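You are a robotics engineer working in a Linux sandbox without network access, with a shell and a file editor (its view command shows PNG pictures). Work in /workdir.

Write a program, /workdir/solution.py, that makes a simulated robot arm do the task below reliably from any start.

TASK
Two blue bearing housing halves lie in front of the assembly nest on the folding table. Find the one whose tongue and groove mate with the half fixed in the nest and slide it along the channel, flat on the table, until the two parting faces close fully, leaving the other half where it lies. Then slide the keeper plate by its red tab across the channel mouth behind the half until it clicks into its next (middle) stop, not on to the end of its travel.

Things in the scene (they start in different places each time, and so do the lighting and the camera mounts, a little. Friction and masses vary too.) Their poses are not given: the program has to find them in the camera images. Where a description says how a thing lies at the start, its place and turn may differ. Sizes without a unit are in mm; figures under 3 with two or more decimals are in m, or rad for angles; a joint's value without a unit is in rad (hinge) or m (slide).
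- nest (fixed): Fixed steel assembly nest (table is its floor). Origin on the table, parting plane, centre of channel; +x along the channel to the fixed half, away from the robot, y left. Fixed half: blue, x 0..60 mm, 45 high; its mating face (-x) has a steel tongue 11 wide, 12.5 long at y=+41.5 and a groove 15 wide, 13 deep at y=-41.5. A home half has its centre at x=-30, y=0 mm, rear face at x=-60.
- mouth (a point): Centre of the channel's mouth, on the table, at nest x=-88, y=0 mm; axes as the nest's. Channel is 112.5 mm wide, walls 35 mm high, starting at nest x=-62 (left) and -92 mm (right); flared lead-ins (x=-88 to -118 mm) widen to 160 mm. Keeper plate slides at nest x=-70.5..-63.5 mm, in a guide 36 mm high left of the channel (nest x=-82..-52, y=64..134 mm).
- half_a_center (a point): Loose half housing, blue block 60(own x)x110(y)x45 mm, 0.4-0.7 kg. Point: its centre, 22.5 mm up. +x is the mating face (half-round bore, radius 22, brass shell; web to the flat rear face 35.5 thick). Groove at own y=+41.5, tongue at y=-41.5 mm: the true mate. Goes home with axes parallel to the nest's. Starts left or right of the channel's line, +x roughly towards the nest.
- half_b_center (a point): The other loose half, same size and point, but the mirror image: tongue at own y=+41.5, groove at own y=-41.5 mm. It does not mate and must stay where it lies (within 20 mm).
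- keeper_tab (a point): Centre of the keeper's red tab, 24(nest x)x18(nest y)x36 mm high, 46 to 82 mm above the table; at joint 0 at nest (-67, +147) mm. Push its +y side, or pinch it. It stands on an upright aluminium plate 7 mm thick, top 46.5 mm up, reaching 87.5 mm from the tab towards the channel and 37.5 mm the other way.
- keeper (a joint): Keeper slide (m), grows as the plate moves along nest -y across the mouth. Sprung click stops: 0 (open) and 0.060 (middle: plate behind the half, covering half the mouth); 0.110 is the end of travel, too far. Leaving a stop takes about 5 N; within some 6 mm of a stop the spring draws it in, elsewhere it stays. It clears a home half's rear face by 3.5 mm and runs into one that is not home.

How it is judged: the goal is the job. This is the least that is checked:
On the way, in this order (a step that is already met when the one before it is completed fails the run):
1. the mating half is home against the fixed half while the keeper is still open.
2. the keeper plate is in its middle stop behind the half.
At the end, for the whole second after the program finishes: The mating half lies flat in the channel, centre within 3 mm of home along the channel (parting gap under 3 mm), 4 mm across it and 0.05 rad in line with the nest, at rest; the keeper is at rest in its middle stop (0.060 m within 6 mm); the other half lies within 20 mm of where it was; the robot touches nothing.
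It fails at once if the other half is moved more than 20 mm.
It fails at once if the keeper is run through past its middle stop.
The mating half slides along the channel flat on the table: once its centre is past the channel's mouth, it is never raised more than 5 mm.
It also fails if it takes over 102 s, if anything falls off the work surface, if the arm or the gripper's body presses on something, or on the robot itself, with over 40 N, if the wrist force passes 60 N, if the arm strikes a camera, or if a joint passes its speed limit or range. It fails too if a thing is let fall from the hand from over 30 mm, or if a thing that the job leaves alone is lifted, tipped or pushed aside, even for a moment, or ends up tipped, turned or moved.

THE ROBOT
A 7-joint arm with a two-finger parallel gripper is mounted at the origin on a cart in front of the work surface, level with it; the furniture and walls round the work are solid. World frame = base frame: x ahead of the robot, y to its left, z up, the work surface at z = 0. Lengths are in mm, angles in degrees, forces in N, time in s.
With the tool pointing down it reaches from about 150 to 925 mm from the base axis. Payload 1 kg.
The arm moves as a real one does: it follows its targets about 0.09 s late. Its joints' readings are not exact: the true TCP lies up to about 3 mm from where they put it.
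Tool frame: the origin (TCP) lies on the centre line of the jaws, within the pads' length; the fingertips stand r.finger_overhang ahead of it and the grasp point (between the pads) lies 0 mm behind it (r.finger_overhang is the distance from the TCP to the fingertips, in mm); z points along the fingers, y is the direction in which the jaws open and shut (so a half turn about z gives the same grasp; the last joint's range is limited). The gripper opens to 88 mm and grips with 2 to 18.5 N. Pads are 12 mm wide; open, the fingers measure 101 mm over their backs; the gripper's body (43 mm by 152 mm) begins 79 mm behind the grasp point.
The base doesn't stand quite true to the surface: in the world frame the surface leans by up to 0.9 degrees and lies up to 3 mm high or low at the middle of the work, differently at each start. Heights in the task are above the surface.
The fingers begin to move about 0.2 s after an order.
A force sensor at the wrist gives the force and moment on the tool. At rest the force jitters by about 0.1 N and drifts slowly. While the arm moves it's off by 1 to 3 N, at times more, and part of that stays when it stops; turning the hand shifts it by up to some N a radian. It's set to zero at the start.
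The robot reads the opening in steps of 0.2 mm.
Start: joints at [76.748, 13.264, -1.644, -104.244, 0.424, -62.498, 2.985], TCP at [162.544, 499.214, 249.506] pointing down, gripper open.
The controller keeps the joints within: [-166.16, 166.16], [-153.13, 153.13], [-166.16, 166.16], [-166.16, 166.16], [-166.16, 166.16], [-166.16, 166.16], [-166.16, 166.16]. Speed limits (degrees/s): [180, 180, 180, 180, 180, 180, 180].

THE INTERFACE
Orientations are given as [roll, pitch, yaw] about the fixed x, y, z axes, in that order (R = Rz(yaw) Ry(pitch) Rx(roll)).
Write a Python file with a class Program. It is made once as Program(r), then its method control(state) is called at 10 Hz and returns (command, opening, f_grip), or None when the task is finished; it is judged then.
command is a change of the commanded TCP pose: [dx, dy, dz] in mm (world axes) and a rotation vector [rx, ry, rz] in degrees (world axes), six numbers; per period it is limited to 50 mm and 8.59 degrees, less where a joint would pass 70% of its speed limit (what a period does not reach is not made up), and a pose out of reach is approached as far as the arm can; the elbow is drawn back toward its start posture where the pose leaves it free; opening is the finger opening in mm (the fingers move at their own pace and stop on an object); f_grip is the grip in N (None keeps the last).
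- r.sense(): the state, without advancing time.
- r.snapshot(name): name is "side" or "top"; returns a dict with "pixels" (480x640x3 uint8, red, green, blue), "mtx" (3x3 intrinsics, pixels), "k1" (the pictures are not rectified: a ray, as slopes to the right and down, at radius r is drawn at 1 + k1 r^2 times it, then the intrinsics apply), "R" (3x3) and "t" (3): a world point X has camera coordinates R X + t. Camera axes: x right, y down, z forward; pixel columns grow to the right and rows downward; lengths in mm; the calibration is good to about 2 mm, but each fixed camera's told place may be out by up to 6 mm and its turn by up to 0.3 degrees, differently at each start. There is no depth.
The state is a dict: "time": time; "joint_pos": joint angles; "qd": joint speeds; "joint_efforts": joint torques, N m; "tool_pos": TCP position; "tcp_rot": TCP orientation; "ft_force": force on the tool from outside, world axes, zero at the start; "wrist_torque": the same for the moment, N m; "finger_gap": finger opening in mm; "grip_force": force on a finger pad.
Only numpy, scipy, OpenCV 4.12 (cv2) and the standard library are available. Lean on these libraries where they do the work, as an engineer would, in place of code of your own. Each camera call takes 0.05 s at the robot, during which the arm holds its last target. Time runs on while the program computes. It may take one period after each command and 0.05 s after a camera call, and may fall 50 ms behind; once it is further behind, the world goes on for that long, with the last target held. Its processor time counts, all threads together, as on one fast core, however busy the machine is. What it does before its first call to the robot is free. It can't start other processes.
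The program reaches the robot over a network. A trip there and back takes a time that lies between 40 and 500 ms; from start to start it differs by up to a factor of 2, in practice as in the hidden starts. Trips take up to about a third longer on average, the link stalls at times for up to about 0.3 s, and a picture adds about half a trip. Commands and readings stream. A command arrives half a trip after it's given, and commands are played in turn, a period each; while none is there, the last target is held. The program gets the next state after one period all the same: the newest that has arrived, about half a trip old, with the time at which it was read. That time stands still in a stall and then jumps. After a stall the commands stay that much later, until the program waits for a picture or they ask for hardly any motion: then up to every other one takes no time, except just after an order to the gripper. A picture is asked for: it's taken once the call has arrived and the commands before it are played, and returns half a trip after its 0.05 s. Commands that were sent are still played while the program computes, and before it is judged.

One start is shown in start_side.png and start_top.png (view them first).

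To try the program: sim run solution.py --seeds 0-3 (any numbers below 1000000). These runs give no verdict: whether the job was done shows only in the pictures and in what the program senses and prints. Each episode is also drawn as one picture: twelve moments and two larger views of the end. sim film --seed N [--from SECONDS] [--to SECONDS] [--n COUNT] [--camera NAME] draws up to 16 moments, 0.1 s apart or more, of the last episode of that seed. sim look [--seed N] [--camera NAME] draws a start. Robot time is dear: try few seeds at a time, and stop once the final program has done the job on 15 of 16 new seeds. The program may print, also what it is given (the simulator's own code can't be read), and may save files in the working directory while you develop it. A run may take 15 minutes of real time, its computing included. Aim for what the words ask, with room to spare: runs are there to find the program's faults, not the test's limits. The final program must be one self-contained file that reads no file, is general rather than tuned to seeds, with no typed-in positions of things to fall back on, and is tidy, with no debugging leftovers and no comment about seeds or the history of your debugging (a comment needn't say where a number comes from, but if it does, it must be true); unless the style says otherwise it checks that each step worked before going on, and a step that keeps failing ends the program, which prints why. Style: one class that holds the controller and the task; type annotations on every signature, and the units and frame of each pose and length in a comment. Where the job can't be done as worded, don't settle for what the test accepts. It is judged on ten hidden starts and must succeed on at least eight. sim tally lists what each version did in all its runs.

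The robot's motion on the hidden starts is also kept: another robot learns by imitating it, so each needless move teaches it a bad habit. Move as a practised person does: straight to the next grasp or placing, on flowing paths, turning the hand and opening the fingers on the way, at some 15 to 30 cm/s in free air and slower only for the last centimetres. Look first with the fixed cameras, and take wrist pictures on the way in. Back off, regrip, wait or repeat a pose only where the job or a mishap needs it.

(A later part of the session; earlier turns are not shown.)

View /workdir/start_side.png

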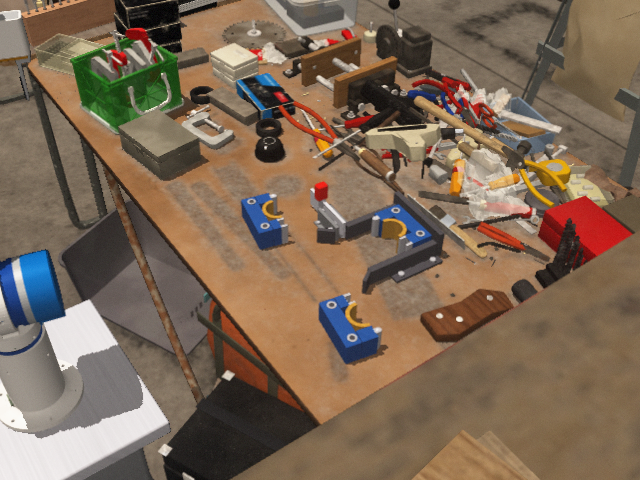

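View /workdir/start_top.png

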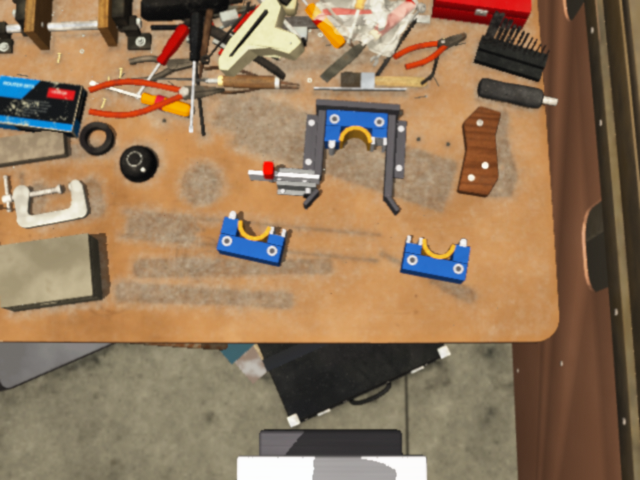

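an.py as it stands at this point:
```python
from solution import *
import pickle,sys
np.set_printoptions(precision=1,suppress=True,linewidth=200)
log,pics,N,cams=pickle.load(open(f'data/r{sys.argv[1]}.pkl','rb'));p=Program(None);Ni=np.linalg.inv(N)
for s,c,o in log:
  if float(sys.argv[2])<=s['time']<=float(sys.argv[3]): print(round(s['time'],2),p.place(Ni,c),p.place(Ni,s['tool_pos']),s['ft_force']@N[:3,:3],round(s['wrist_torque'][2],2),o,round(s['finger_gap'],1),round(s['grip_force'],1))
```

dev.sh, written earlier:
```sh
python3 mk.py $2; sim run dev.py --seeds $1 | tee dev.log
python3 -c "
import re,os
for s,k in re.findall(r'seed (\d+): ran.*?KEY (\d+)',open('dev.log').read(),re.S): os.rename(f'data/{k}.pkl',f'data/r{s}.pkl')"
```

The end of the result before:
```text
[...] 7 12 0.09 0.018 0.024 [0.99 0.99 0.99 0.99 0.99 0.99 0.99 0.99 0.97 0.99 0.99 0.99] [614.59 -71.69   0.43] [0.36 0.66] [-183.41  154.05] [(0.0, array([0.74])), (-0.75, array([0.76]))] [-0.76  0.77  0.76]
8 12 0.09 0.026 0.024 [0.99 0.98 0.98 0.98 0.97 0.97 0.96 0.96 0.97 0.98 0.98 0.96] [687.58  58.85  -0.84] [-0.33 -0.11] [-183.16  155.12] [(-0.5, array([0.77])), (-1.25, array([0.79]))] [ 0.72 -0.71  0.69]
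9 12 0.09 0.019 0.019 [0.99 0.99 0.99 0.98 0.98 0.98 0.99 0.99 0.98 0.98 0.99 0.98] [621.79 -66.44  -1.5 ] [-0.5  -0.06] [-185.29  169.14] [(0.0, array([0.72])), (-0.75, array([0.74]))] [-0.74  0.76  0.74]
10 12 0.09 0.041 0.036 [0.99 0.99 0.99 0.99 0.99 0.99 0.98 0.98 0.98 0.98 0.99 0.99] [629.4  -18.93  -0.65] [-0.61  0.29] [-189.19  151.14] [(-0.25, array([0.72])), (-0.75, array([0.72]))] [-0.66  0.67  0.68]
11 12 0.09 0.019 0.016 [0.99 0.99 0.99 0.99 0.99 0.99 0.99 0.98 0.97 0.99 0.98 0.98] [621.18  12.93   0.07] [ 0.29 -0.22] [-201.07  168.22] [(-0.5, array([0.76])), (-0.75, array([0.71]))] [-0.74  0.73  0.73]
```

```bash
cd /workdir; bash dev.sh 1 f_off.py; python3 an.py 1 3 99
```

```text
seed 1: ran (20.69 s, 0.08 s of it while the program computed)
  peaks (forces smoothed over 0.04 s; joint_speed as a share of its limit): {'wrist_N': 37.92, 'joint_speed': 0.32}
  printed:
    held [ 0.2   0.02 -0.  ] 0.9804057478904724
    held [-0.47  0.3  -0.  ] 0.9815564155578613
    home [-30.47   0.3   -0.  ] [-8.47 -1.19  4.36]
    keeper 45.25
    keeper 44.75 None
    Done: the mating half is home and the keeper is in its middle stop.
    KEY 106387593
seed 1 drawn, picture: /workdir/pics/film_16_1.png
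1 run
3.01 [-194.2  167.6  105.2] [-214.2  206.1  177.1] [-1.   0.5 -0.3] 0.01 74.0 74.0 0.0
3.11 [-194.2  167.6   89.6] [-204.1  187.2  166.9] [ 0.7 -1.  -0. ] -0.01 74.0 74.0 0.0
3.21 [-194.2  167.6   76. ] [-195.8  171.5  152.7] [ 1.6 -0.7 -2. ] -0.01 74.0 74.0 0.0
3.31 [-194.2  167.6   64.5] [-192.9  165.5  135.1] [ 0.2  0.9 -0.1] -0.01 74.0 74.0 0.0
3.4 [-194.2  167.6   54.9] [-193.3  165.6  117.6] [ 0.7 -0.4  0. ] -0.02 74.0 74.0 0.0
3.49 [-194.2  167.6   46.8] [-193.6  165.8  101.8] [ 0.  -0.2 -0.9] -0.0 74.0 74.0 0.0
3.59 [-194.2  167.6   40.2] [-193.6  165.9   86.8] [ 0.1  0.3 -1.3] -0.01 74.0 74.0 0.0
3.71 [-194.2  167.6   34.7] [-193.5  166.    72. ] [ 0.3  0.3 -0.2] -0.01 74.0 74.0 0.0
3.81 [-194.2  167.6   31.2] [-193.5  166.3   61.2] [0.6 0.  0. ] -0.0 74.0 74.0 0.0
3.9 [-194.2  167.6   30. ] [-193.7  166.9   52.5] [-0.4  0.5 -0.4] -0.01 74.0 74.0 0.0
4.01 [-194.2  167.6   30. ] [-193.8  167.2   44.2] [-0.1  0.8 -0.7] -0.01 0.0 74.0 0.0
4.09 [-194.2  167.6   30. ] [-193.9  167.4   38.9] [ 0.4  0.4 -0.3] -0.01 0.0 74.0 0.0
4.2 [-194.2  167.6   30. ] [-194.   167.5   33.7] [0.2 0.1 0. ] -0.0 0.0 74.0 0.0
4.29 [-194.2  167.6   30. ] [-194.2  167.6   31.2] [0.4 0.4 0.1] -0.01 0.0 74.0 0.0
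4.4 [-194.2  167.6   30. ] [-194.1  167.6   30.4] [0.2 0.5 0.2] 0.0 0.0 74.0 0.0
4.51 [-194.3  165.1   29.5] [-194.1  167.6   30.1] [0.3 0.4 0.1] 0.01 0.0 71.8 0.0
5.03 [-194.5  158.    29.5] [-195.8  167.3   29.6] [-3.   0.3 -0.5] -0.01 0.0 39.2 12.9
5.13 [-194.7  146.    29.4] [-195.6  167.4   29.7] [-2.4  0.5 -0.6] -0.02 0.0 39.2 13.0
5.25 [-194.8  129.9   29.4] [-195.2  167.4   29.7] [-0.6  0.5 -4.1] -0.05 0.0 39.2 13.1
5.35 [-194.3  113.5   29.3] [-194.4  166.9   29.7] [-0.9  1.7 -2.4] -0.07 0.0 39.2 13.0
5.44 [-193.4   97.1   29.2] [-193.  164.   30.] [ 0.3  1.8 -4.3] -0.02 0.0 39.2 12.8
5.53 [-191.9   81.1   29.2] [-192.2  156.    30.2] [ 1.   0.9 -4.4] -0.01 0.0 39.0 12.7
5.62 [-189.6   65.5   29.1] [-193.2  144.4   30. ] [-0.1  2.3 -3.8] -0.0 0.0 39.0 12.7
5.75 [-186.3   50.5   29. ] [-193.1  124.4   30. ] [ 0.6  3.5 -4.2] -0.01 0.0 39.0 12.7
5.85 [-181.7   36.4   28.9] [-192.4  107.7   30. ] [ 0.3  1.6 -3.9] -0.01 0.0 39.0 12.8
5.9 [-175.5   23.7   28.8] [-192.2   99.4   30.1] [-0.4  1.8 -4.4] -0.01 0.0 39.0 12.8
6.03 [-167.2   13.6   28.8] [-191.2   77.7   30.1] [-0.1  0.2 -3. ] -0.01 0.0 39.0 12.8
6.15 [-157.2    7.2   28.7] [-188.2   59.8   30.1] [ 0.6  1.7 -4. ] -0.02 0.0 39.0 12.9
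6.24 [-146.8    5.    28.7] [-184.7   46.4   30.1] [-0.3  2.6 -2.6] -0.04 0.0 39.0 12.9
6.35 [-137.4    5.    28.6] [-179.4   31.5   30. ] [-1.   1.9 -3.6] -0.05 0.0 39.0 13.0
6.42 [-129.     5.    28.5] [-174.6   21.9   30. ] [ 0.3  2.2 -2.4] -0.07 0.0 39.0 13.1
6.53 [-121.5    5.1   28.6] [-166.5   11.7   29.9] [-6.4  5.6  8.1] -0.05 0.0 39.0 12.8
6.64 [-114.7    5.1   28.9] [-160.6    7.9   29.5] [-16.1   7.2  18.9] -0.13 0.0 38.6 13.6
6.74 [-108.5    5.2   29.2] [-152.8    5.3   29.3] [-16.5   4.4  21. ] -0.12 0.0 38.6 13.7
6.84 [-102.8    5.2   29.4] [-142.8    3.5   29.4] [-13.    3.4  13.4] -0.11 0.0 38.4 13.9
6.94 [-97.5   5.2  29.5] [-132.8    2.4   29.5] [-10.3   1.7  10.3] -0.09 0.0 38.4 13.9
7.05 [-92.6   5.2  29.6] [-123.8    2.1   29.6] [-7.3  0.5  6.2] -0.08 0.0 38.4 13.8
7.12 [-88.    5.2  29.7] [-117.8    2.1   29.6] [-5.7  1.1  3.4] -0.05 0.0 38.4 13.6
7.23 [-83.7   5.2  29.6] [-108.9    2.7   29.8] [-2.3 -0.7 -2.7] -0.02 0.0 38.4 13.4
7.35 [-79.6   5.2  29.5] [-100.1    4.1   29.9] [-1.8 -1.5 -4. ] -0.02 0.0 38.4 13.6
7.45 [-75.7   5.2  29.5] [-96.    4.1  29.8] [-2.5 -0.5 -1.2] -0.04 0.0 38.4 13.5
7.55 [-72.    5.2  29.4] [-91.8   4.2  29.7] [-3.4 -1.3 -1.9] -0.03 0.0 38.4 13.6
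7.64 [-68.4   5.2  29.4] [-86.9   4.2  29.8] [-2.5 -1.6 -3.6] -0.04 0.0 38.4 13.6
7.74 [-65.    5.2  29.3] [-82.5   4.2  29.8] [-2.8 -2.2 -2. ] -0.03 0.0 38.4 13.7
7.85 [-61.7   5.2  29.3] [-78.9   4.2  29.7] [-4.4 -1.3 -1.4] -0.04 0.0 38.4 13.8
7.95 [-58.4   5.2  29.3] [-75.    4.2  29.7] [-3.6 -2.  -0.9] -0.04 0.0 38.4 13.8
8.0 [-55.3   5.2  29.2] [-73.1   4.2  29.7] [-4.5 -2.  -0.8] -0.04 0.0 38.4 13.8
8.14 [-52.2   5.2  29.2] [-68.2   4.2  29.7] [-4.9 -2.1  0.2] -0.04 0.0 38.4 13.9
8.25 [-49.2   5.2  29.2] [-64.8   4.3  29.7] [-5.7 -1.8  0.2] -0.03 0.0 38.4 13.9
8.34 [-46.2   5.2  29.2] [-61.8   4.2  29.7] [-5.3 -2.4  0.4] -0.05 0.0 38.4 13.9
8.45 [-43.3   5.2  29.2] [-58.4   4.3  29.7] [-5.  -1.9  0.5] -0.03 0.0 38.4 13.9
8.54 [-40.4   5.2  29.2] [-55.5   4.2  29.7] [-5.6 -1.6  0.5] -0.05 0.0 38.4 13.9
8.62 [-39.2   5.2  29.2] [-53.2   4.1  29.7] [-5.3 -1.5  0.4] -0.04 0.0 38.4 13.9
8.72 [-39.2   5.2  29.2] [-50.    4.2  29.7] [-5.5 -2.   0.7] -0.05 54.0 38.4 13.9
9.27 [-39.2   5.2  29.2] [-42.    4.3  29.6] [-8.4 -1.1  4.3] -0.09 54.0 38.4 14.1
9.37 [-39.2   5.2  29.2] [-42.    4.3  29.6] [-8.4 -1.2  4.3] -0.09 54.0 38.4 14.1
9.47 [-39.3   5.1  31.7] [-42.1   4.3  29.6] [-8.5 -1.2  4.4] -0.09 54.0 38.4 14.1
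9.57 [-39.6   5.2  39.1] [-42.    4.3  29.6] [-8.9 -0.9  5.8] -0.1 54.0 38.4 14.2
9.67 [-40.2   6.   51.5] [-40.8   4.5  29.6] [-3.4 -1.6  0.6] 0.05 54.0 40.6 1.9
9.78 [-41.5   8.6  68.7] [-34.8   7.   31.2] [0.3 0.1 0.6] -0.0 54.0 52.4 0.0
9.88 [-44.1  15.6  89.6] [-35.4   7.   31.6] [0.4 0.  0. ] -0.0 0.0 53.8 0.0
9.98 [-48.9  31.6 109. ] [-37.2   6.4  37. ] [ 0.6  0.5 -0.8] 0.0 0.0 54.0 0.0
10.08 [-55.4  56.7 118. ] [-39.5   6.4  47.5] [ 1.4 -0.  -0.5] 0.0 0.0 54.0 0.0
10.18 [-61.1  83.  121.5] [-41.3   7.4  61.7] [0.4 0.7 0.5] -0.01 0.0 54.0 0.0
10.28 [-64.8 107.4 123.7] [-43.2  13.2  83.2] [ 1.7 -1.7  0.5] -0.0 0.0 54.0 0.0
10.38 [-66.6 129.5 124.8] [-45.9  25.9 103.8] [ 1.  -1.   0.5] -0.0 0.0 50.0 0.0
10.46 [-67.  149.3 124.9] [-48.7  40.9 115.3] [ 0.8 -0.4  1.1] -0.0 0.0 38.2 0.0
10.53 [-67.  166.4 122.4] [-53.6  59.3 121.3] [ 0.2 -0.9 -0.3] -0.0 0.0 24.6 0.0
10.63 [-67.  179.3 115.5] [-59.5  85.7 124.5] [ 0.8 -0.4 -1.3] -0.0 0.0 6.4 0.0
10.78 [-67.  185.  104.8] [-64.  119.6 126.7] [-0.7  1.8 -0. ] -0.0 0.0 0.4 0.0
10.88 [-67.  185.3  94.9] [-65.5 140.4 127. ] [-0.5  0.3  0.5] -0.0 0.0 0.4 0.0
10.98 [-67.  184.4  86.9] [-66.5 159.9 126. ] [ 0.4 -0.1  1.2] -0.01 0.0 0.4 0.0
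11.08 [-67.  183.   80.5] [-66.1 174.5 120.6] [-1.3  0.2  1.6] 0.0 0.0 0.4 0.0
11.17 [-67.  181.   75.6] [-65.  182.4 112.9] [0.1 0.4 0.1] -0.0 0.0 0.4 0.0
11.25 [-67.  178.4  72.2] [-65.6 185.2 103.1] [0.9 0.7 0.6] 0.01 0.0 0.4 0.0
11.37 [-67.  175.5  70.4] [-66.7 185.   91.2] [0.7 0.6 0.6] -0.01 0.0 0.4 0.0
11.45 [-67.  172.7  70. ] [-66.9 184.4  84.9] [ 0.3 -0.2 -0.3] -0.0 0.0 0.4 0.0
11.58 [-67.  170.1  70. ] [-66.9 182.2  77.4] [-0.2  0.5  0. ] 0.0 0.0 0.4 0.0
11.68 [-67.  167.7  70. ] [-66.9 180.1  73.9] [-0.1 -0.2 -0.3] 0.0 0.0 0.4 0.0
11.76 [-67.  165.4  70. ] [-66.9 177.8  71.8] [0.6 0.  0.2] -0.01 0.0 0.4 0.0
11.88 [-67.  163.2  70. ] [-66.9 175.2  70.6] [-0.2  0.3  0.4] -0.0 0.0 0.4 0.0
11.96 [-67.  161.1  70. ] [-66.8 173.2  70.4] [0.6 0.1 0.3] 0.0 0.0 0.4 0.0
12.06 [-67.  159.1  70. ] [-66.9 170.3  70.1] [0.5 0.4 0. ] 0.01 0.0 0.4 0.0
12.18 [-67.  157.1  70. ] [-67.  167.1  69.9] [0.1 0.5 0.1] -0.01 0.0 0.4 0.0
12.28 [-67.  155.2  70. ] [-67.1 164.5  69.7] [ 0.3  0.3 -0.2] 0.0 0.0 0.4 0.0
12.38 [-67.  153.3  70. ] [-67.1 162.5  69.6] [ 0.2  0.  -0.1] -0.0 0.0 0.4 0.0
12.48 [-67.  151.5  70. ] [-67.  160.3  69.8] [-0.1  0.5  0.2] 0.0 0.0 0.4 0.0
12.53 [-67.  149.7  70. ] [-67.  159.3  70. ] [0.1 0.2 0.4] 0.0 0.0 0.4 0.0
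12.67 [-67.  147.9  70. ] [-66.9 158.2  70.1] [ 0.2  5.  -0.6] -0.02 0.0 0.4 2.3
12.78 [-67.  146.2  70. ] [-66.9 158.1  70.1] [-0.1  7.1 -0.8] -0.03 0.0 0.4 3.4
12.86 [-67.  144.5  70. ] [-67.  158.   70.2] [-0.2  8.3 -0.8] -0.04 0.0 0.4 4.0
12.97 [-67.  142.8  70. ] [-67.  157.9  70.1] [-0.2 10.  -0.4] -0.07 0.0 0.4 4.8
13.06 [-67.  141.1  70. ] [-67.  157.8  70.2] [-0.6 11.3 -0.3] -0.07 0.0 0.4 5.5
13.18 [-67.  139.5  70. ] [-67.  157.5  70.2] [-0.7 13.1 -0.1] -0.09 0.0 0.4 6.3
13.25 [-67.  137.8  70. ] [-67.  157.4  70.2] [-0.7 14.1  0.1] -0.09 0.0 0.4 6.8
13.38 [-67.  136.2  70. ] [-67.  157.3  70.2] [-1.2 16.1  0.2] -0.11 0.0 0.4 7.8
13.48 [-67.  134.6  70. ] [-67.  157.3  70.2] [-1.5 17.2  0.6] -0.12 0.0 0.4 8.5
13.57 [-67. 133.  70.] [-67.  157.1  70.2] [-1.6 18.6  0.8] -0.13 0.0 0.4 9.1
13.63 [-67.  131.4  70. ] [-67.  157.1  70.2] [-1.7 19.3  0.8] -0.13 0.0 0.4 9.6
13.78 [-67.  129.9  70. ] [-67.  157.   70.2] [-2.1 21.5  1.2] -0.15 0.0 0.4 10.6
13.88 [-67.  128.3  70. ] [-67.  157.   70.2] [-2.2 22.9  1.4] -0.17 0.0 0.4 11.3
13.98 [-67.  126.8  70. ] [-67.  156.9  70.2] [-2.5 24.5  1.7] -0.17 0.0 0.4 12.0
14.06 [-67.  125.2  70. ] [-67.  156.9  70.2] [-2.6 25.4  1.7] -0.18 0.0 0.4 12.5
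14.18 [-67.  123.7  70. ] [-67.  156.8  70.2] [-2.7 27.   2.4] -0.19 0.0 0.4 13.4
14.26 [-67.  122.2  70. ] [-67.  156.8  70.2] [-3.2 28.   2.5] -0.2 0.0 0.4 13.9
14.38 [-67.  120.7  70. ] [-67.  156.7  70.2] [-3.6 29.8  2.7] -0.21 0.0 0.4 14.8
14.47 [-67.  119.1  70. ] [-67.  156.6  70.2] [-3.9 31.3  2.7] -0.22 0.0 0.4 15.4
14.57 [-67.  117.6  70. ] [-67.  156.6  70.3] [-4.1 32.6  3.1] -0.23 0.0 0.4 16.0
14.68 [-67.  116.1  70. ] [-67.  156.5  70.2] [-4.3 33.9  3.4] -0.23 0.0 0.4 16.8
14.78 [-67.  114.6  70. ] [-67.  156.5  70.3] [-4.5 35.1  3.7] -0.24 0.0 0.4 17.4
14.85 [-67.  113.1  70. ] [-67.1 156.4  70.3] [-4.8 36.1  4.1] -0.25 0.0 0.4 17.9
14.98 [-67.  111.6  70. ] [-67.  156.4  70.3] [-5.  37.9  4.3] -0.26 0.0 0.4 18.8
15.08 [-67.  110.1  70. ] [-67.  138.8  70.3] [ 0.9  4.3 -1.4] -0.04 0.0 0.4 2.4
15.17 [-67.  108.6  70. ] [-67.1 122.2  70.7] [ 0.5  2.5 -2.9] -0.04 0.0 0.4 1.6
15.28 [-67.  107.7  70. ] [-67.  115.7  70.7] [-0.2  3.5 -1.9] -0.02 0.0 0.4 1.4
15.38 [-67. 107.  70.] [-67.  113.2  70.7] [ 0.1  4.1 -1.5] -0.03 0.0 0.4 2.2
15.46 [-67. 107.  70.] [-67.  112.8  70.7] [-0.5  7.7 -0.2] -0.04 0.0 0.4 3.7
15.53 [-67. 107.  70.] [-67.  112.8  70.7] [-0.9  8.9  0.8] -0.04 0.0 0.4 4.2
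15.68 [-67. 107.  70.] [-67.  112.7  70.7] [-1.6 10.3  3.1] -0.06 0.0 0.4 5.0
15.78 [-67. 107.  70.] [-67.  112.7  70.7] [-1.9 11.   4.1] -0.06 0.0 0.4 5.4
15.88 [-67. 107.  70.] [-67.  112.6  70.7] [-2.  11.   4.6] -0.07 0.0 0.4 5.4
15.97 [-67.  108.7  71.2] [-67.  112.6  70.6] [-2.  11.   4.7] -0.07 0.0 0.4 5.4
16.54 [-67.  112.   76.7] [-67.  112.7  70.7] [-2.2 10.9  4.9] -0.07 0.0 0.4 5.3
16.62 [-67.  114.6  86.9] [-67.  112.7  70.7] [-2.1 10.9  4.8] -0.07 0.0 0.4 5.3
16.74 [-67.  116.1  98.5] [-67.  112.7  70.7] [-1.6 11.   4.6] -0.06 0.0 0.4 5.3
16.84 [-67.  116.7 108. ] [-67.1 112.7  70.8] [ 2.3  8.8 -5.9] -0.04 0.0 0.4 4.2
16.92 [-67.  116.9 115.5] [-68.2 112.9  72.5] [ 1.9  5.  -3.8] -0.03 0.0 0.4 2.5
17.03 [-67.  117.  120.8] [-69.2 113.   82.2] [ 0.4  3.  -2.4] -0.02 0.0 0.4 1.4
17.12 [-67.  117.  123.9] [-68. 113.  94.] [ 0.1  1.4 -0.7] -0.01 0.0 0.4 0.2
17.24 [-67. 117. 125.] [-66.4 112.7 107.7] [ 0.3 -0.4 -0.8] -0.0 0.0 0.4 0.0
17.34 [-67. 117. 125.] [-66.5 113.7 115.5] [ 0.1 -0.4 -1.2] -0.0 0.0 0.4 0.0
17.44 [-67. 117. 125.] [-66.7 114.5 120.8] [0.1 0.1 0.2] -0.0 0.0 0.4 0.0
17.52 [-67. 117. 125.] [-66.8 114.9 123.4] [ 0.6  0.3 -0.1] 0.0 0.0 0.4 0.0
17.62 [-67. 117. 125.] [-66.9 115.3 124.9] [ 0.1  0.3 -0. ] -0.0 0.0 0.4 0.0
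```

```bash
cd /workdir; python3 -c "
import pickle,cv2,numpy as np
log,pics,N,cams=pickle.load(open('data/r1.pkl','rb'))
print([(n,t) for n,t,x in pics])
f=lambda x,y0,x0:cv2.resize((255*(x['pixels'][y0:y0+130,x0:x0+160,::-1]/255)**.7).astype('uint8'),None,fx=4,fy=4,interpolation=cv2.INTER_CUBIC)
cv2.imwrite('z1.png',np.vstack([np.hstack([f(pics[i][2],160,270) for i in (3,4,5)]),np.hstack([f(pics[1][2],160,270),f(pics[0][2],120,240),f(pics[6][2],120,240)])]))"; sim film --seed 1 --from 9 --to 16 --n 12 --camera side
```

View /workdir/z1.png

```text
[('top', 0.275), ('side', 0.725), ('side', 4.9417), ('side', 9.1833), ('side', 16.4333), ('side', 18.1083), ('top', 18.4833), ('top', 18.8833), ('side', 19.2833)]
picture: /workdir/pics/part_0_1.png
```

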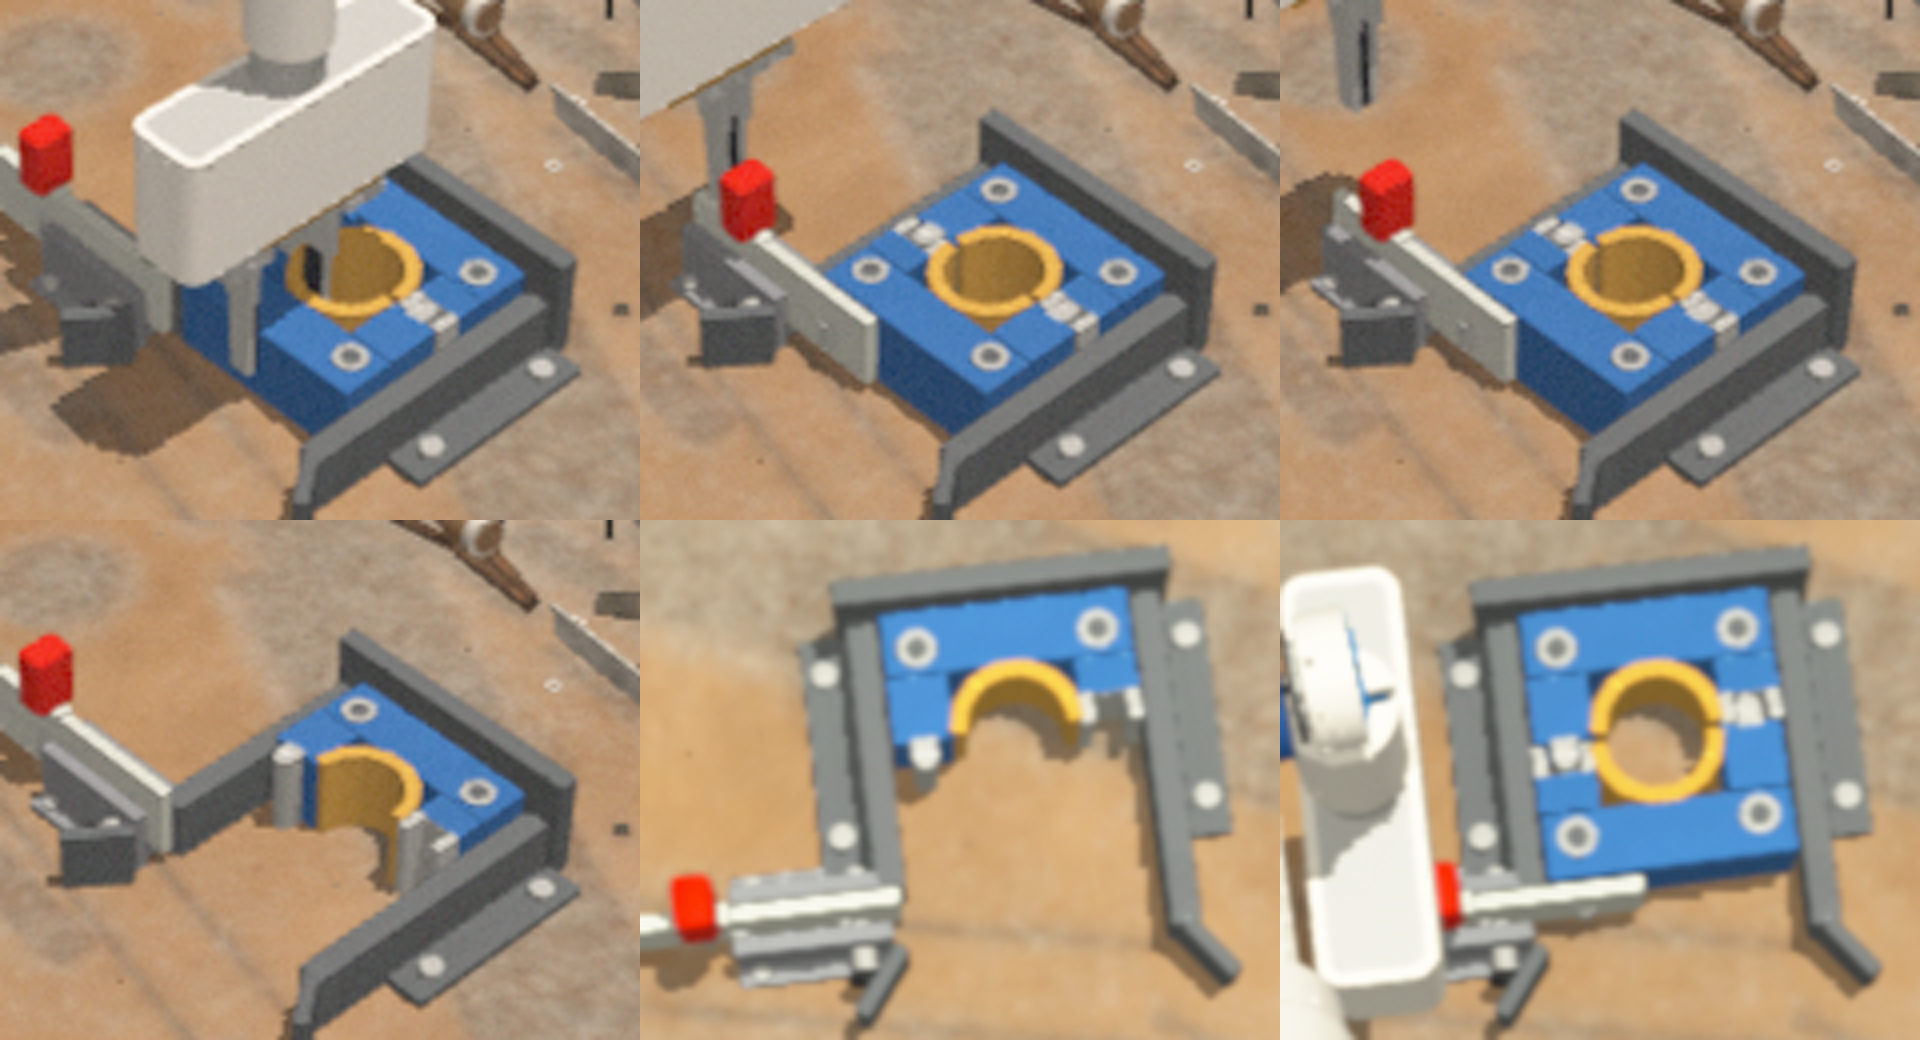

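```bash
cd /workdir; python3 -c "
import pickle,cv2,numpy as np
np.set_printoptions(precision=2,suppress=True,linewidth=220)
log,pics,N,cams=pickle.load(open('data/r1.pkl','rb'))
for s,c,o in log:
  if 6.2<s['time']<7.3 or 12.3<s['time']<17.3: print(round(s['time'],2),s['tcp_rot'],s['joint_pos'],s['joint_efforts'],s['ft_force']@N[:3,:3],s['wrist_torque']@N[:3,:3])
"; sim film --seed 1 --from 12.2 --to 15.5 --n 4 --camera top
```

View /workdir/pics/part_0_1.png

```text
6.24 [-179.4    -0.23   97.77] [  11.48   25.27   -8.55 -125.5     7.6   -30.31 -100.65] [ -1.62 -10.9   -2.46   5.33  -0.2    0.01  -0.09] [-0.35  2.61 -2.64] [ 0.18  0.14 -0.04]
6.35 [-179.37   -0.23   96.79] [   9.52   25.77   -8.55 -124.59    7.6   -30.77 -101.56] [ -1.6  -10.9   -1.48   5.53  -0.58   0.01  -0.11] [-1.    1.89 -3.59] [ 0.21  0.19 -0.05]
6.42 [-179.33   -0.18   96.23] [   8.32   26.2    -8.55 -123.78    7.51  -31.18 -102.08] [ -1.22 -10.78  -0.41   5.98  -0.55   0.14  -0.15] [ 0.29  2.24 -2.43] [ 0.18  0.25 -0.06]
6.53 [-179.08   -0.22   95.67] [   6.95   26.94   -8.4  -122.39    7.39  -32.08 -102.56] [-1.92 -8.65 -0.5   6.97 -0.99  1.91 -0.06] [-6.37  5.58  8.14] [ 0.91  1.25 -0.04]
6.64 [-178.46   -0.38   95.49] [   6.18   27.58   -8.08 -121.18    7.19  -33.26 -102.62] [-2.91 -4.4  -0.14 10.68 -1.08  4.54 -0.14] [-16.13   7.17  18.9 ] [ 1.24  2.9  -0.12]
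6.74 [-178.3    -0.32   95.45] [   5.8    28.17   -7.87 -120.05    6.87  -33.92 -102.43] [-1.87 -4.9   1.11 11.12 -0.76  4.52 -0.01] [-16.47   4.44  20.95] [ 0.91  3.05 -0.12]
6.84 [-178.48   -0.19   95.4 ] [   5.57   28.76   -7.66 -118.87    6.56  -34.31 -102.08] [-1.09 -6.91  1.7   9.9  -0.4   3.54  0.05] [-13.01   3.36  13.37] [ 0.43  2.47 -0.11]
6.94 [-178.69   -0.11   95.38] [   5.36   29.32   -7.4  -117.71    6.29  -34.65 -101.74] [-0.66 -9.16  1.66  8.69 -0.28  2.65 -0.03] [-10.35   1.66  10.29] [ 0.15  2.01 -0.09]
7.05 [-178.8    -0.07   95.39] [   5.16   29.83   -7.09 -116.63    6.02  -35.07 -101.39] [ -0.53 -10.41   1.57   8.34  -0.21   2.16  -0.03] [-7.28  0.5   6.16] [ 0.02  1.67 -0.08]
7.12 [-178.92   -0.05   95.42] [   5.04   30.16   -6.87 -115.94    5.85  -35.3  -101.17] [ -0.55 -11.99   1.07   7.72  -0.22   1.48   0.05] [-5.73  1.14  3.43] [-0.04  1.27 -0.05]
7.23 [-179.17   -0.06   95.48] [   4.89   30.61   -6.51 -114.96    5.64  -35.56 -100.85] [ -0.67 -13.69   0.54   6.83  -0.26   0.5    0.04] [-2.3  -0.69 -2.7 ] [-0.09  0.58 -0.02]
12.38 [-179.19   -0.14   95.65] [  17.05   28.8    -0.53 -109.44    0.81  -42.54  -79.68] [ -1.2  -17.55  -1.74   3.65  -0.01   0.25  -0.04] [ 0.17  0.02 -0.11] [-0.   -0.01 -0.  ]
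12.48 [-179.22   -0.14   95.66] [  16.84   28.75   -0.56 -109.48    0.82  -42.52  -79.92] [ -1.18 -17.21  -1.68   3.64  -0.06   0.2   -0.11] [-0.11  0.5   0.23] [-0.   -0.01  0.  ]
12.53 [-179.23   -0.15   95.66] [  16.74   28.72   -0.57 -109.49    0.83  -42.51  -80.02] [ -1.2  -17.18  -1.71   3.66  -0.06   0.24  -0.02] [0.07 0.24 0.37] [-0.   -0.01  0.  ]
12.67 [-179.27   -0.26   95.66] [  16.57   28.68   -0.55 -109.53    0.97  -42.47  -80.3 ] [ -3.71 -17.62  -2.03   3.44  -0.77   0.04  -0.12] [ 0.17  5.02 -0.59] [ 0.78  0.01 -0.01]
12.78 [-179.28   -0.34   95.82] [  16.46   28.66   -0.47 -109.55    1.02  -42.44  -80.53] [ -4.95 -17.51  -3.38   3.22  -1.25   0.02  -0.05] [-0.11  7.13 -0.77] [ 1.15  0.03 -0.01]
12.86 [-179.28   -0.4    95.89] [  16.38   28.65   -0.42 -109.56    1.07  -42.43  -80.67] [ -5.54 -17.55  -4.09   3.31  -1.51  -0.01  -0.05] [-0.19  8.34 -0.76] [ 1.34  0.05 -0.02]
12.97 [-179.29   -0.49   96.02] [  16.25   28.63   -0.33 -109.58    1.14  -42.41  -80.9 ] [ -6.55 -17.37  -4.97   3.14  -1.8   -0.02  -0.12] [-0.22 10.04 -0.45] [ 1.63  0.1  -0.05]
13.06 [-179.29   -0.56   96.1 ] [  16.16   28.61   -0.26 -109.59    1.19  -42.4   -81.05] [ -7.24 -17.29  -5.66   3.01  -2.05  -0.05  -0.19] [-0.62 11.34 -0.33] [ 1.86  0.12 -0.05]
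13.18 [-179.3    -0.65   96.21] [  16.03   28.59   -0.18 -109.61    1.25  -42.39  -81.28] [ -8.24 -17.12  -6.48   2.95  -2.3   -0.05  -0.16] [-0.72 13.07 -0.05] [ 2.12  0.17 -0.07]
13.25 [-179.3    -0.7    96.27] [  15.95   28.58   -0.13 -109.62    1.29  -42.38  -81.4 ] [ -8.76 -17.    -7.06   2.81  -2.45   0.01  -0.17] [-0.74 14.06  0.06] [ 2.3   0.19 -0.06]
13.38 [-179.3    -0.81   96.4 ] [  15.81   28.56   -0.03 -109.65    1.37  -42.37  -81.63] [ -9.88 -16.89  -8.17   2.73  -2.83  -0.04  -0.12] [-1.15 16.06  0.23] [ 2.64  0.25 -0.07]
13.48 [-179.3    -0.88   96.49] [  15.71   28.54    0.05 -109.65    1.43  -42.36  -81.8 ] [-10.69 -16.77  -8.81   2.68  -3.04  -0.05  -0.13] [-1.49 17.18  0.55] [ 2.86  0.28 -0.08]
13.57 [-179.31   -0.95   96.57] [  15.61   28.53    0.11 -109.67    1.48  -42.35  -81.96] [-11.42 -16.56  -9.56   2.6   -3.23  -0.03  -0.21] [-1.6  18.61  0.8 ] [ 3.09  0.32 -0.09]
13.63 [-179.31   -1.     96.63] [  15.56   28.52    0.16 -109.67    1.51  -42.35  -82.06] [-11.81 -16.58  -9.98   2.56  -3.4    0.01  -0.19] [-1.7  19.34  0.76] [ 3.22  0.34 -0.09]
13.78 [-179.31   -1.11   96.77] [  15.41   28.5     0.27 -109.69    1.59  -42.33  -82.31] [-13.04 -16.35 -11.13   2.44  -3.87  -0.04  -0.15] [-2.05 21.55  1.18] [ 3.59  0.4  -0.1 ]
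13.88 [-179.32   -1.18   96.86] [  15.31   28.48    0.34 -109.7     1.65  -42.33  -82.48] [-13.82 -16.23 -11.9    2.36  -4.14   0.02  -0.13] [-2.15 22.86  1.38] [ 3.81  0.44 -0.12]
13.98 [-179.32   -1.25   96.95] [  15.21   28.47    0.41 -109.71    1.7   -42.32  -82.64] [-14.55 -16.05 -12.61   2.28  -4.3    0.01  -0.22] [-2.5  24.5   1.72] [ 4.04  0.48 -0.12]
14.06 [-179.31   -1.31   97.02] [  15.14   28.46    0.47 -109.72    1.74  -42.32  -82.76] [-15.19 -15.99 -13.21   2.19  -4.54   0.02  -0.22] [-2.63 25.38  1.71] [ 4.22  0.52 -0.12]
14.18 [-179.32   -1.4    97.13] [  15.02   28.44    0.56 -109.73    1.81  -42.31  -82.97] [-16.17 -15.81 -14.13   2.18  -4.8    0.02  -0.21] [-2.69 27.    2.36] [ 4.5   0.57 -0.13]
14.26 [-179.32   -1.45   97.2 ] [  14.95   28.43    0.61 -109.74    1.84  -42.31  -83.09] [-16.75 -15.71 -14.71   2.19  -4.95   0.06  -0.18] [-3.23 27.98  2.47] [ 4.68  0.6  -0.14]
14.38 [-179.32   -1.54   97.31] [  14.83   28.42    0.71 -109.75    1.91  -42.31  -83.29] [-17.7  -15.5  -15.54   2.1   -5.27   0.08  -0.16] [-3.61 29.79  2.74] [ 4.97  0.65 -0.15]
14.47 [-179.32   -1.6    97.39] [  14.73   28.4     0.77 -109.76    1.96  -42.3   -83.44] [-18.38 -15.35 -16.21   2.    -5.6    0.09  -0.25] [-3.87 31.28  2.75] [ 5.18  0.7  -0.15]
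14.57 [-179.32   -1.67   97.47] [  14.64   28.39    0.84 -109.77    2.01  -42.3   -83.59] [-19.12 -15.21 -16.86   2.01  -5.78   0.15  -0.19] [-4.1  32.6   3.09] [ 5.4   0.74 -0.16]
14.68 [-179.32   -1.75   97.56] [  14.53   28.38    0.92 -109.78    2.06  -42.3   -83.76] [-19.97 -15.05 -17.66   1.9   -6.06   0.18  -0.28] [-4.31 33.87  3.43] [ 5.64  0.78 -0.16]
14.78 [-179.32   -1.82   97.65] [  14.44   28.37    0.99 -109.78    2.11  -42.3   -83.92] [-20.7  -14.98 -18.49   1.91  -6.34   0.19  -0.2 ] [-4.5  35.08  3.74] [ 5.87  0.83 -0.17]
14.85 [-179.32   -1.87   97.71] [  14.38   28.36    1.04 -109.79    2.15  -42.3   -84.02] [-21.22 -14.92 -18.9    1.88  -6.47   0.16  -0.22] [-4.78 36.13  4.08] [ 6.02  0.86 -0.17]
14.98 [-179.32   -1.96   97.83] [  14.25   28.35    1.14 -109.8     2.21  -42.3   -84.23] [-22.21 -14.69 -19.91   1.8   -6.83   0.24  -0.27] [-5.01 37.87  4.3 ] [ 6.32  0.91 -0.18]
15.08 [-179.31   -0.8    97.58] [  13.69   28.35    0.28 -109.97    1.09  -42.28  -84.46] [ -2.61 -14.81  -2.95   4.42  -1.07  -0.03  -0.13] [ 0.9   4.31 -1.43] [ 0.78 -0.1  -0.03]
15.17 [-179.34   -0.31   96.2 ] [  12.94   28.36   -0.66 -110.04    1.03  -42.23  -84.6 ] [ -1.16 -14.84  -1.72   3.96  -0.84  -0.15  -0.15] [ 0.53  2.49 -2.92] [ 0.5  -0.11 -0.03]
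15.28 [-179.32   -0.23   95.76] [  12.41   28.35   -0.78 -110.06    1.    -42.24  -84.79] [ -2.38 -14.05  -3.25   4.06  -0.87  -0.27  -0.09] [-0.17  3.46 -1.87] [ 0.46  0.05 -0.02]
15.38 [-179.3    -0.23   95.64] [  12.16   28.36   -0.79 -110.06    1.    -42.26  -84.93] [ -2.68 -13.44  -3.46   4.15  -0.89  -0.26  -0.06] [ 0.1   4.14 -1.48] [ 0.75  0.08 -0.02]
15.46 [-179.3    -0.29   95.66] [  12.07   28.35   -0.77 -110.06    1.07  -42.26  -85.06] [ -5.29 -13.19  -3.72   4.17  -1.43  -0.23  -0.03] [-0.55  7.75 -0.21] [ 1.27  0.12 -0.02]
15.53 [-179.29   -0.32   95.72] [  12.03   28.35   -0.74 -110.06    1.11  -42.27  -85.18] [ -5.95 -13.21  -4.25   4.02  -1.48  -0.14  -0.13] [-0.87  8.85  0.8 ] [ 1.44  0.18 -0.02]
15.68 [-179.28   -0.4    95.83] [  11.92   28.34   -0.67 -110.05    1.16  -42.29  -85.36] [ -6.72 -13.37  -4.86   3.93  -1.76  -0.04  -0.1 ] [-1.58 10.28  3.06] [ 1.68  0.29 -0.03]
15.78 [-179.26   -0.43   95.89] [  11.87   28.34   -0.62 -110.05    1.18  -42.3   -85.46] [ -7.1  -13.54  -5.17   3.89  -1.95   0.11  -0.19] [-1.9  11.02  4.07] [ 1.8   0.34 -0.04]
15.88 [-179.26   -0.44   95.92] [  11.85   28.34   -0.61 -110.05    1.19  -42.31  -85.49] [ -7.14 -13.52  -5.22   3.94  -1.94   0.08  -0.11] [-2.03 11.03  4.6 ] [ 1.8   0.37 -0.05]
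15.97 [-179.26   -0.44   95.92] [  11.85   28.34   -0.6  -110.05    1.19  -42.31  -85.49] [ -7.12 -13.51  -5.24   3.87  -1.9    0.14  -0.13] [-2.04 11.01  4.65] [ 1.79  0.39 -0.05]
16.54 [-179.26   -0.45   95.92] [  11.83   28.34   -0.59 -110.05    1.18  -42.31  -85.49] [ -7.1  -13.56  -5.11   3.93  -2.06   0.04  -0.08] [-2.16 10.9   4.89] [ 1.78  0.39 -0.05]
16.62 [-179.26   -0.45   95.92] [  11.83   28.34   -0.59 -110.05    1.19  -42.31  -85.5 ] [ -7.05 -13.53  -5.22   3.86  -2.1    0.11  -0.09] [-2.09 10.94  4.8 ] [ 1.77  0.39 -0.05]
16.74 [-179.26   -0.45   95.92] [  11.83   28.34   -0.59 -110.05    1.18  -42.31  -85.5 ] [ -5.69 -14.94  -5.14   4.04  -2.05   0.01  -0.03] [-1.58 11.01  4.56] [ 1.77  0.3  -0.04]
16.84 [-179.26   -0.43   95.83] [  11.86   28.33   -0.6  -110.06    1.16  -42.32  -85.36] [ -3.17 -20.36  -4.91   5.05  -2.06  -1.04   0.04] [ 2.28  8.76 -5.93] [ 1.47 -0.36 -0.02]
16.92 [-179.06   -0.31   95.78] [  11.95   28.17   -0.62 -110.03    1.02  -42.72  -85.14] [ -1.52 -22.52  -4.88   5.78  -1.27  -0.68   0.07] [ 1.93  5.01 -3.84] [ 0.87 -0.2  -0.02]
17.03 [-178.9    -0.17   95.59] [  12.14   27.34   -0.75 -109.73    0.9   -44.01  -84.77] [ -0.46 -20.21  -3.41   6.41  -0.95  -0.3    0.08] [ 0.38  2.98 -2.42] [ 0.49  0.   -0.01]
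17.12 [-179.1    -0.08   95.49] [  12.28   26.4    -0.88 -109.27    0.8   -45.22  -84.57] [  0.23 -16.79  -2.43   5.66  -0.52  -0.2    0.11] [ 0.12  1.38 -0.71] [ 0.12  0.02 -0.  ]
17.24 [-179.37   -0.04   95.37] [  12.38   25.34   -1.03 -108.68    0.74  -46.61  -84.44] [  1.19 -14.72  -1.45   5.1   -0.25  -0.16  -0.01] [ 0.35 -0.4  -0.76] [-0.01 -0.01 -0.  ]
picture: /workdir/pics/part_1_1.png
```

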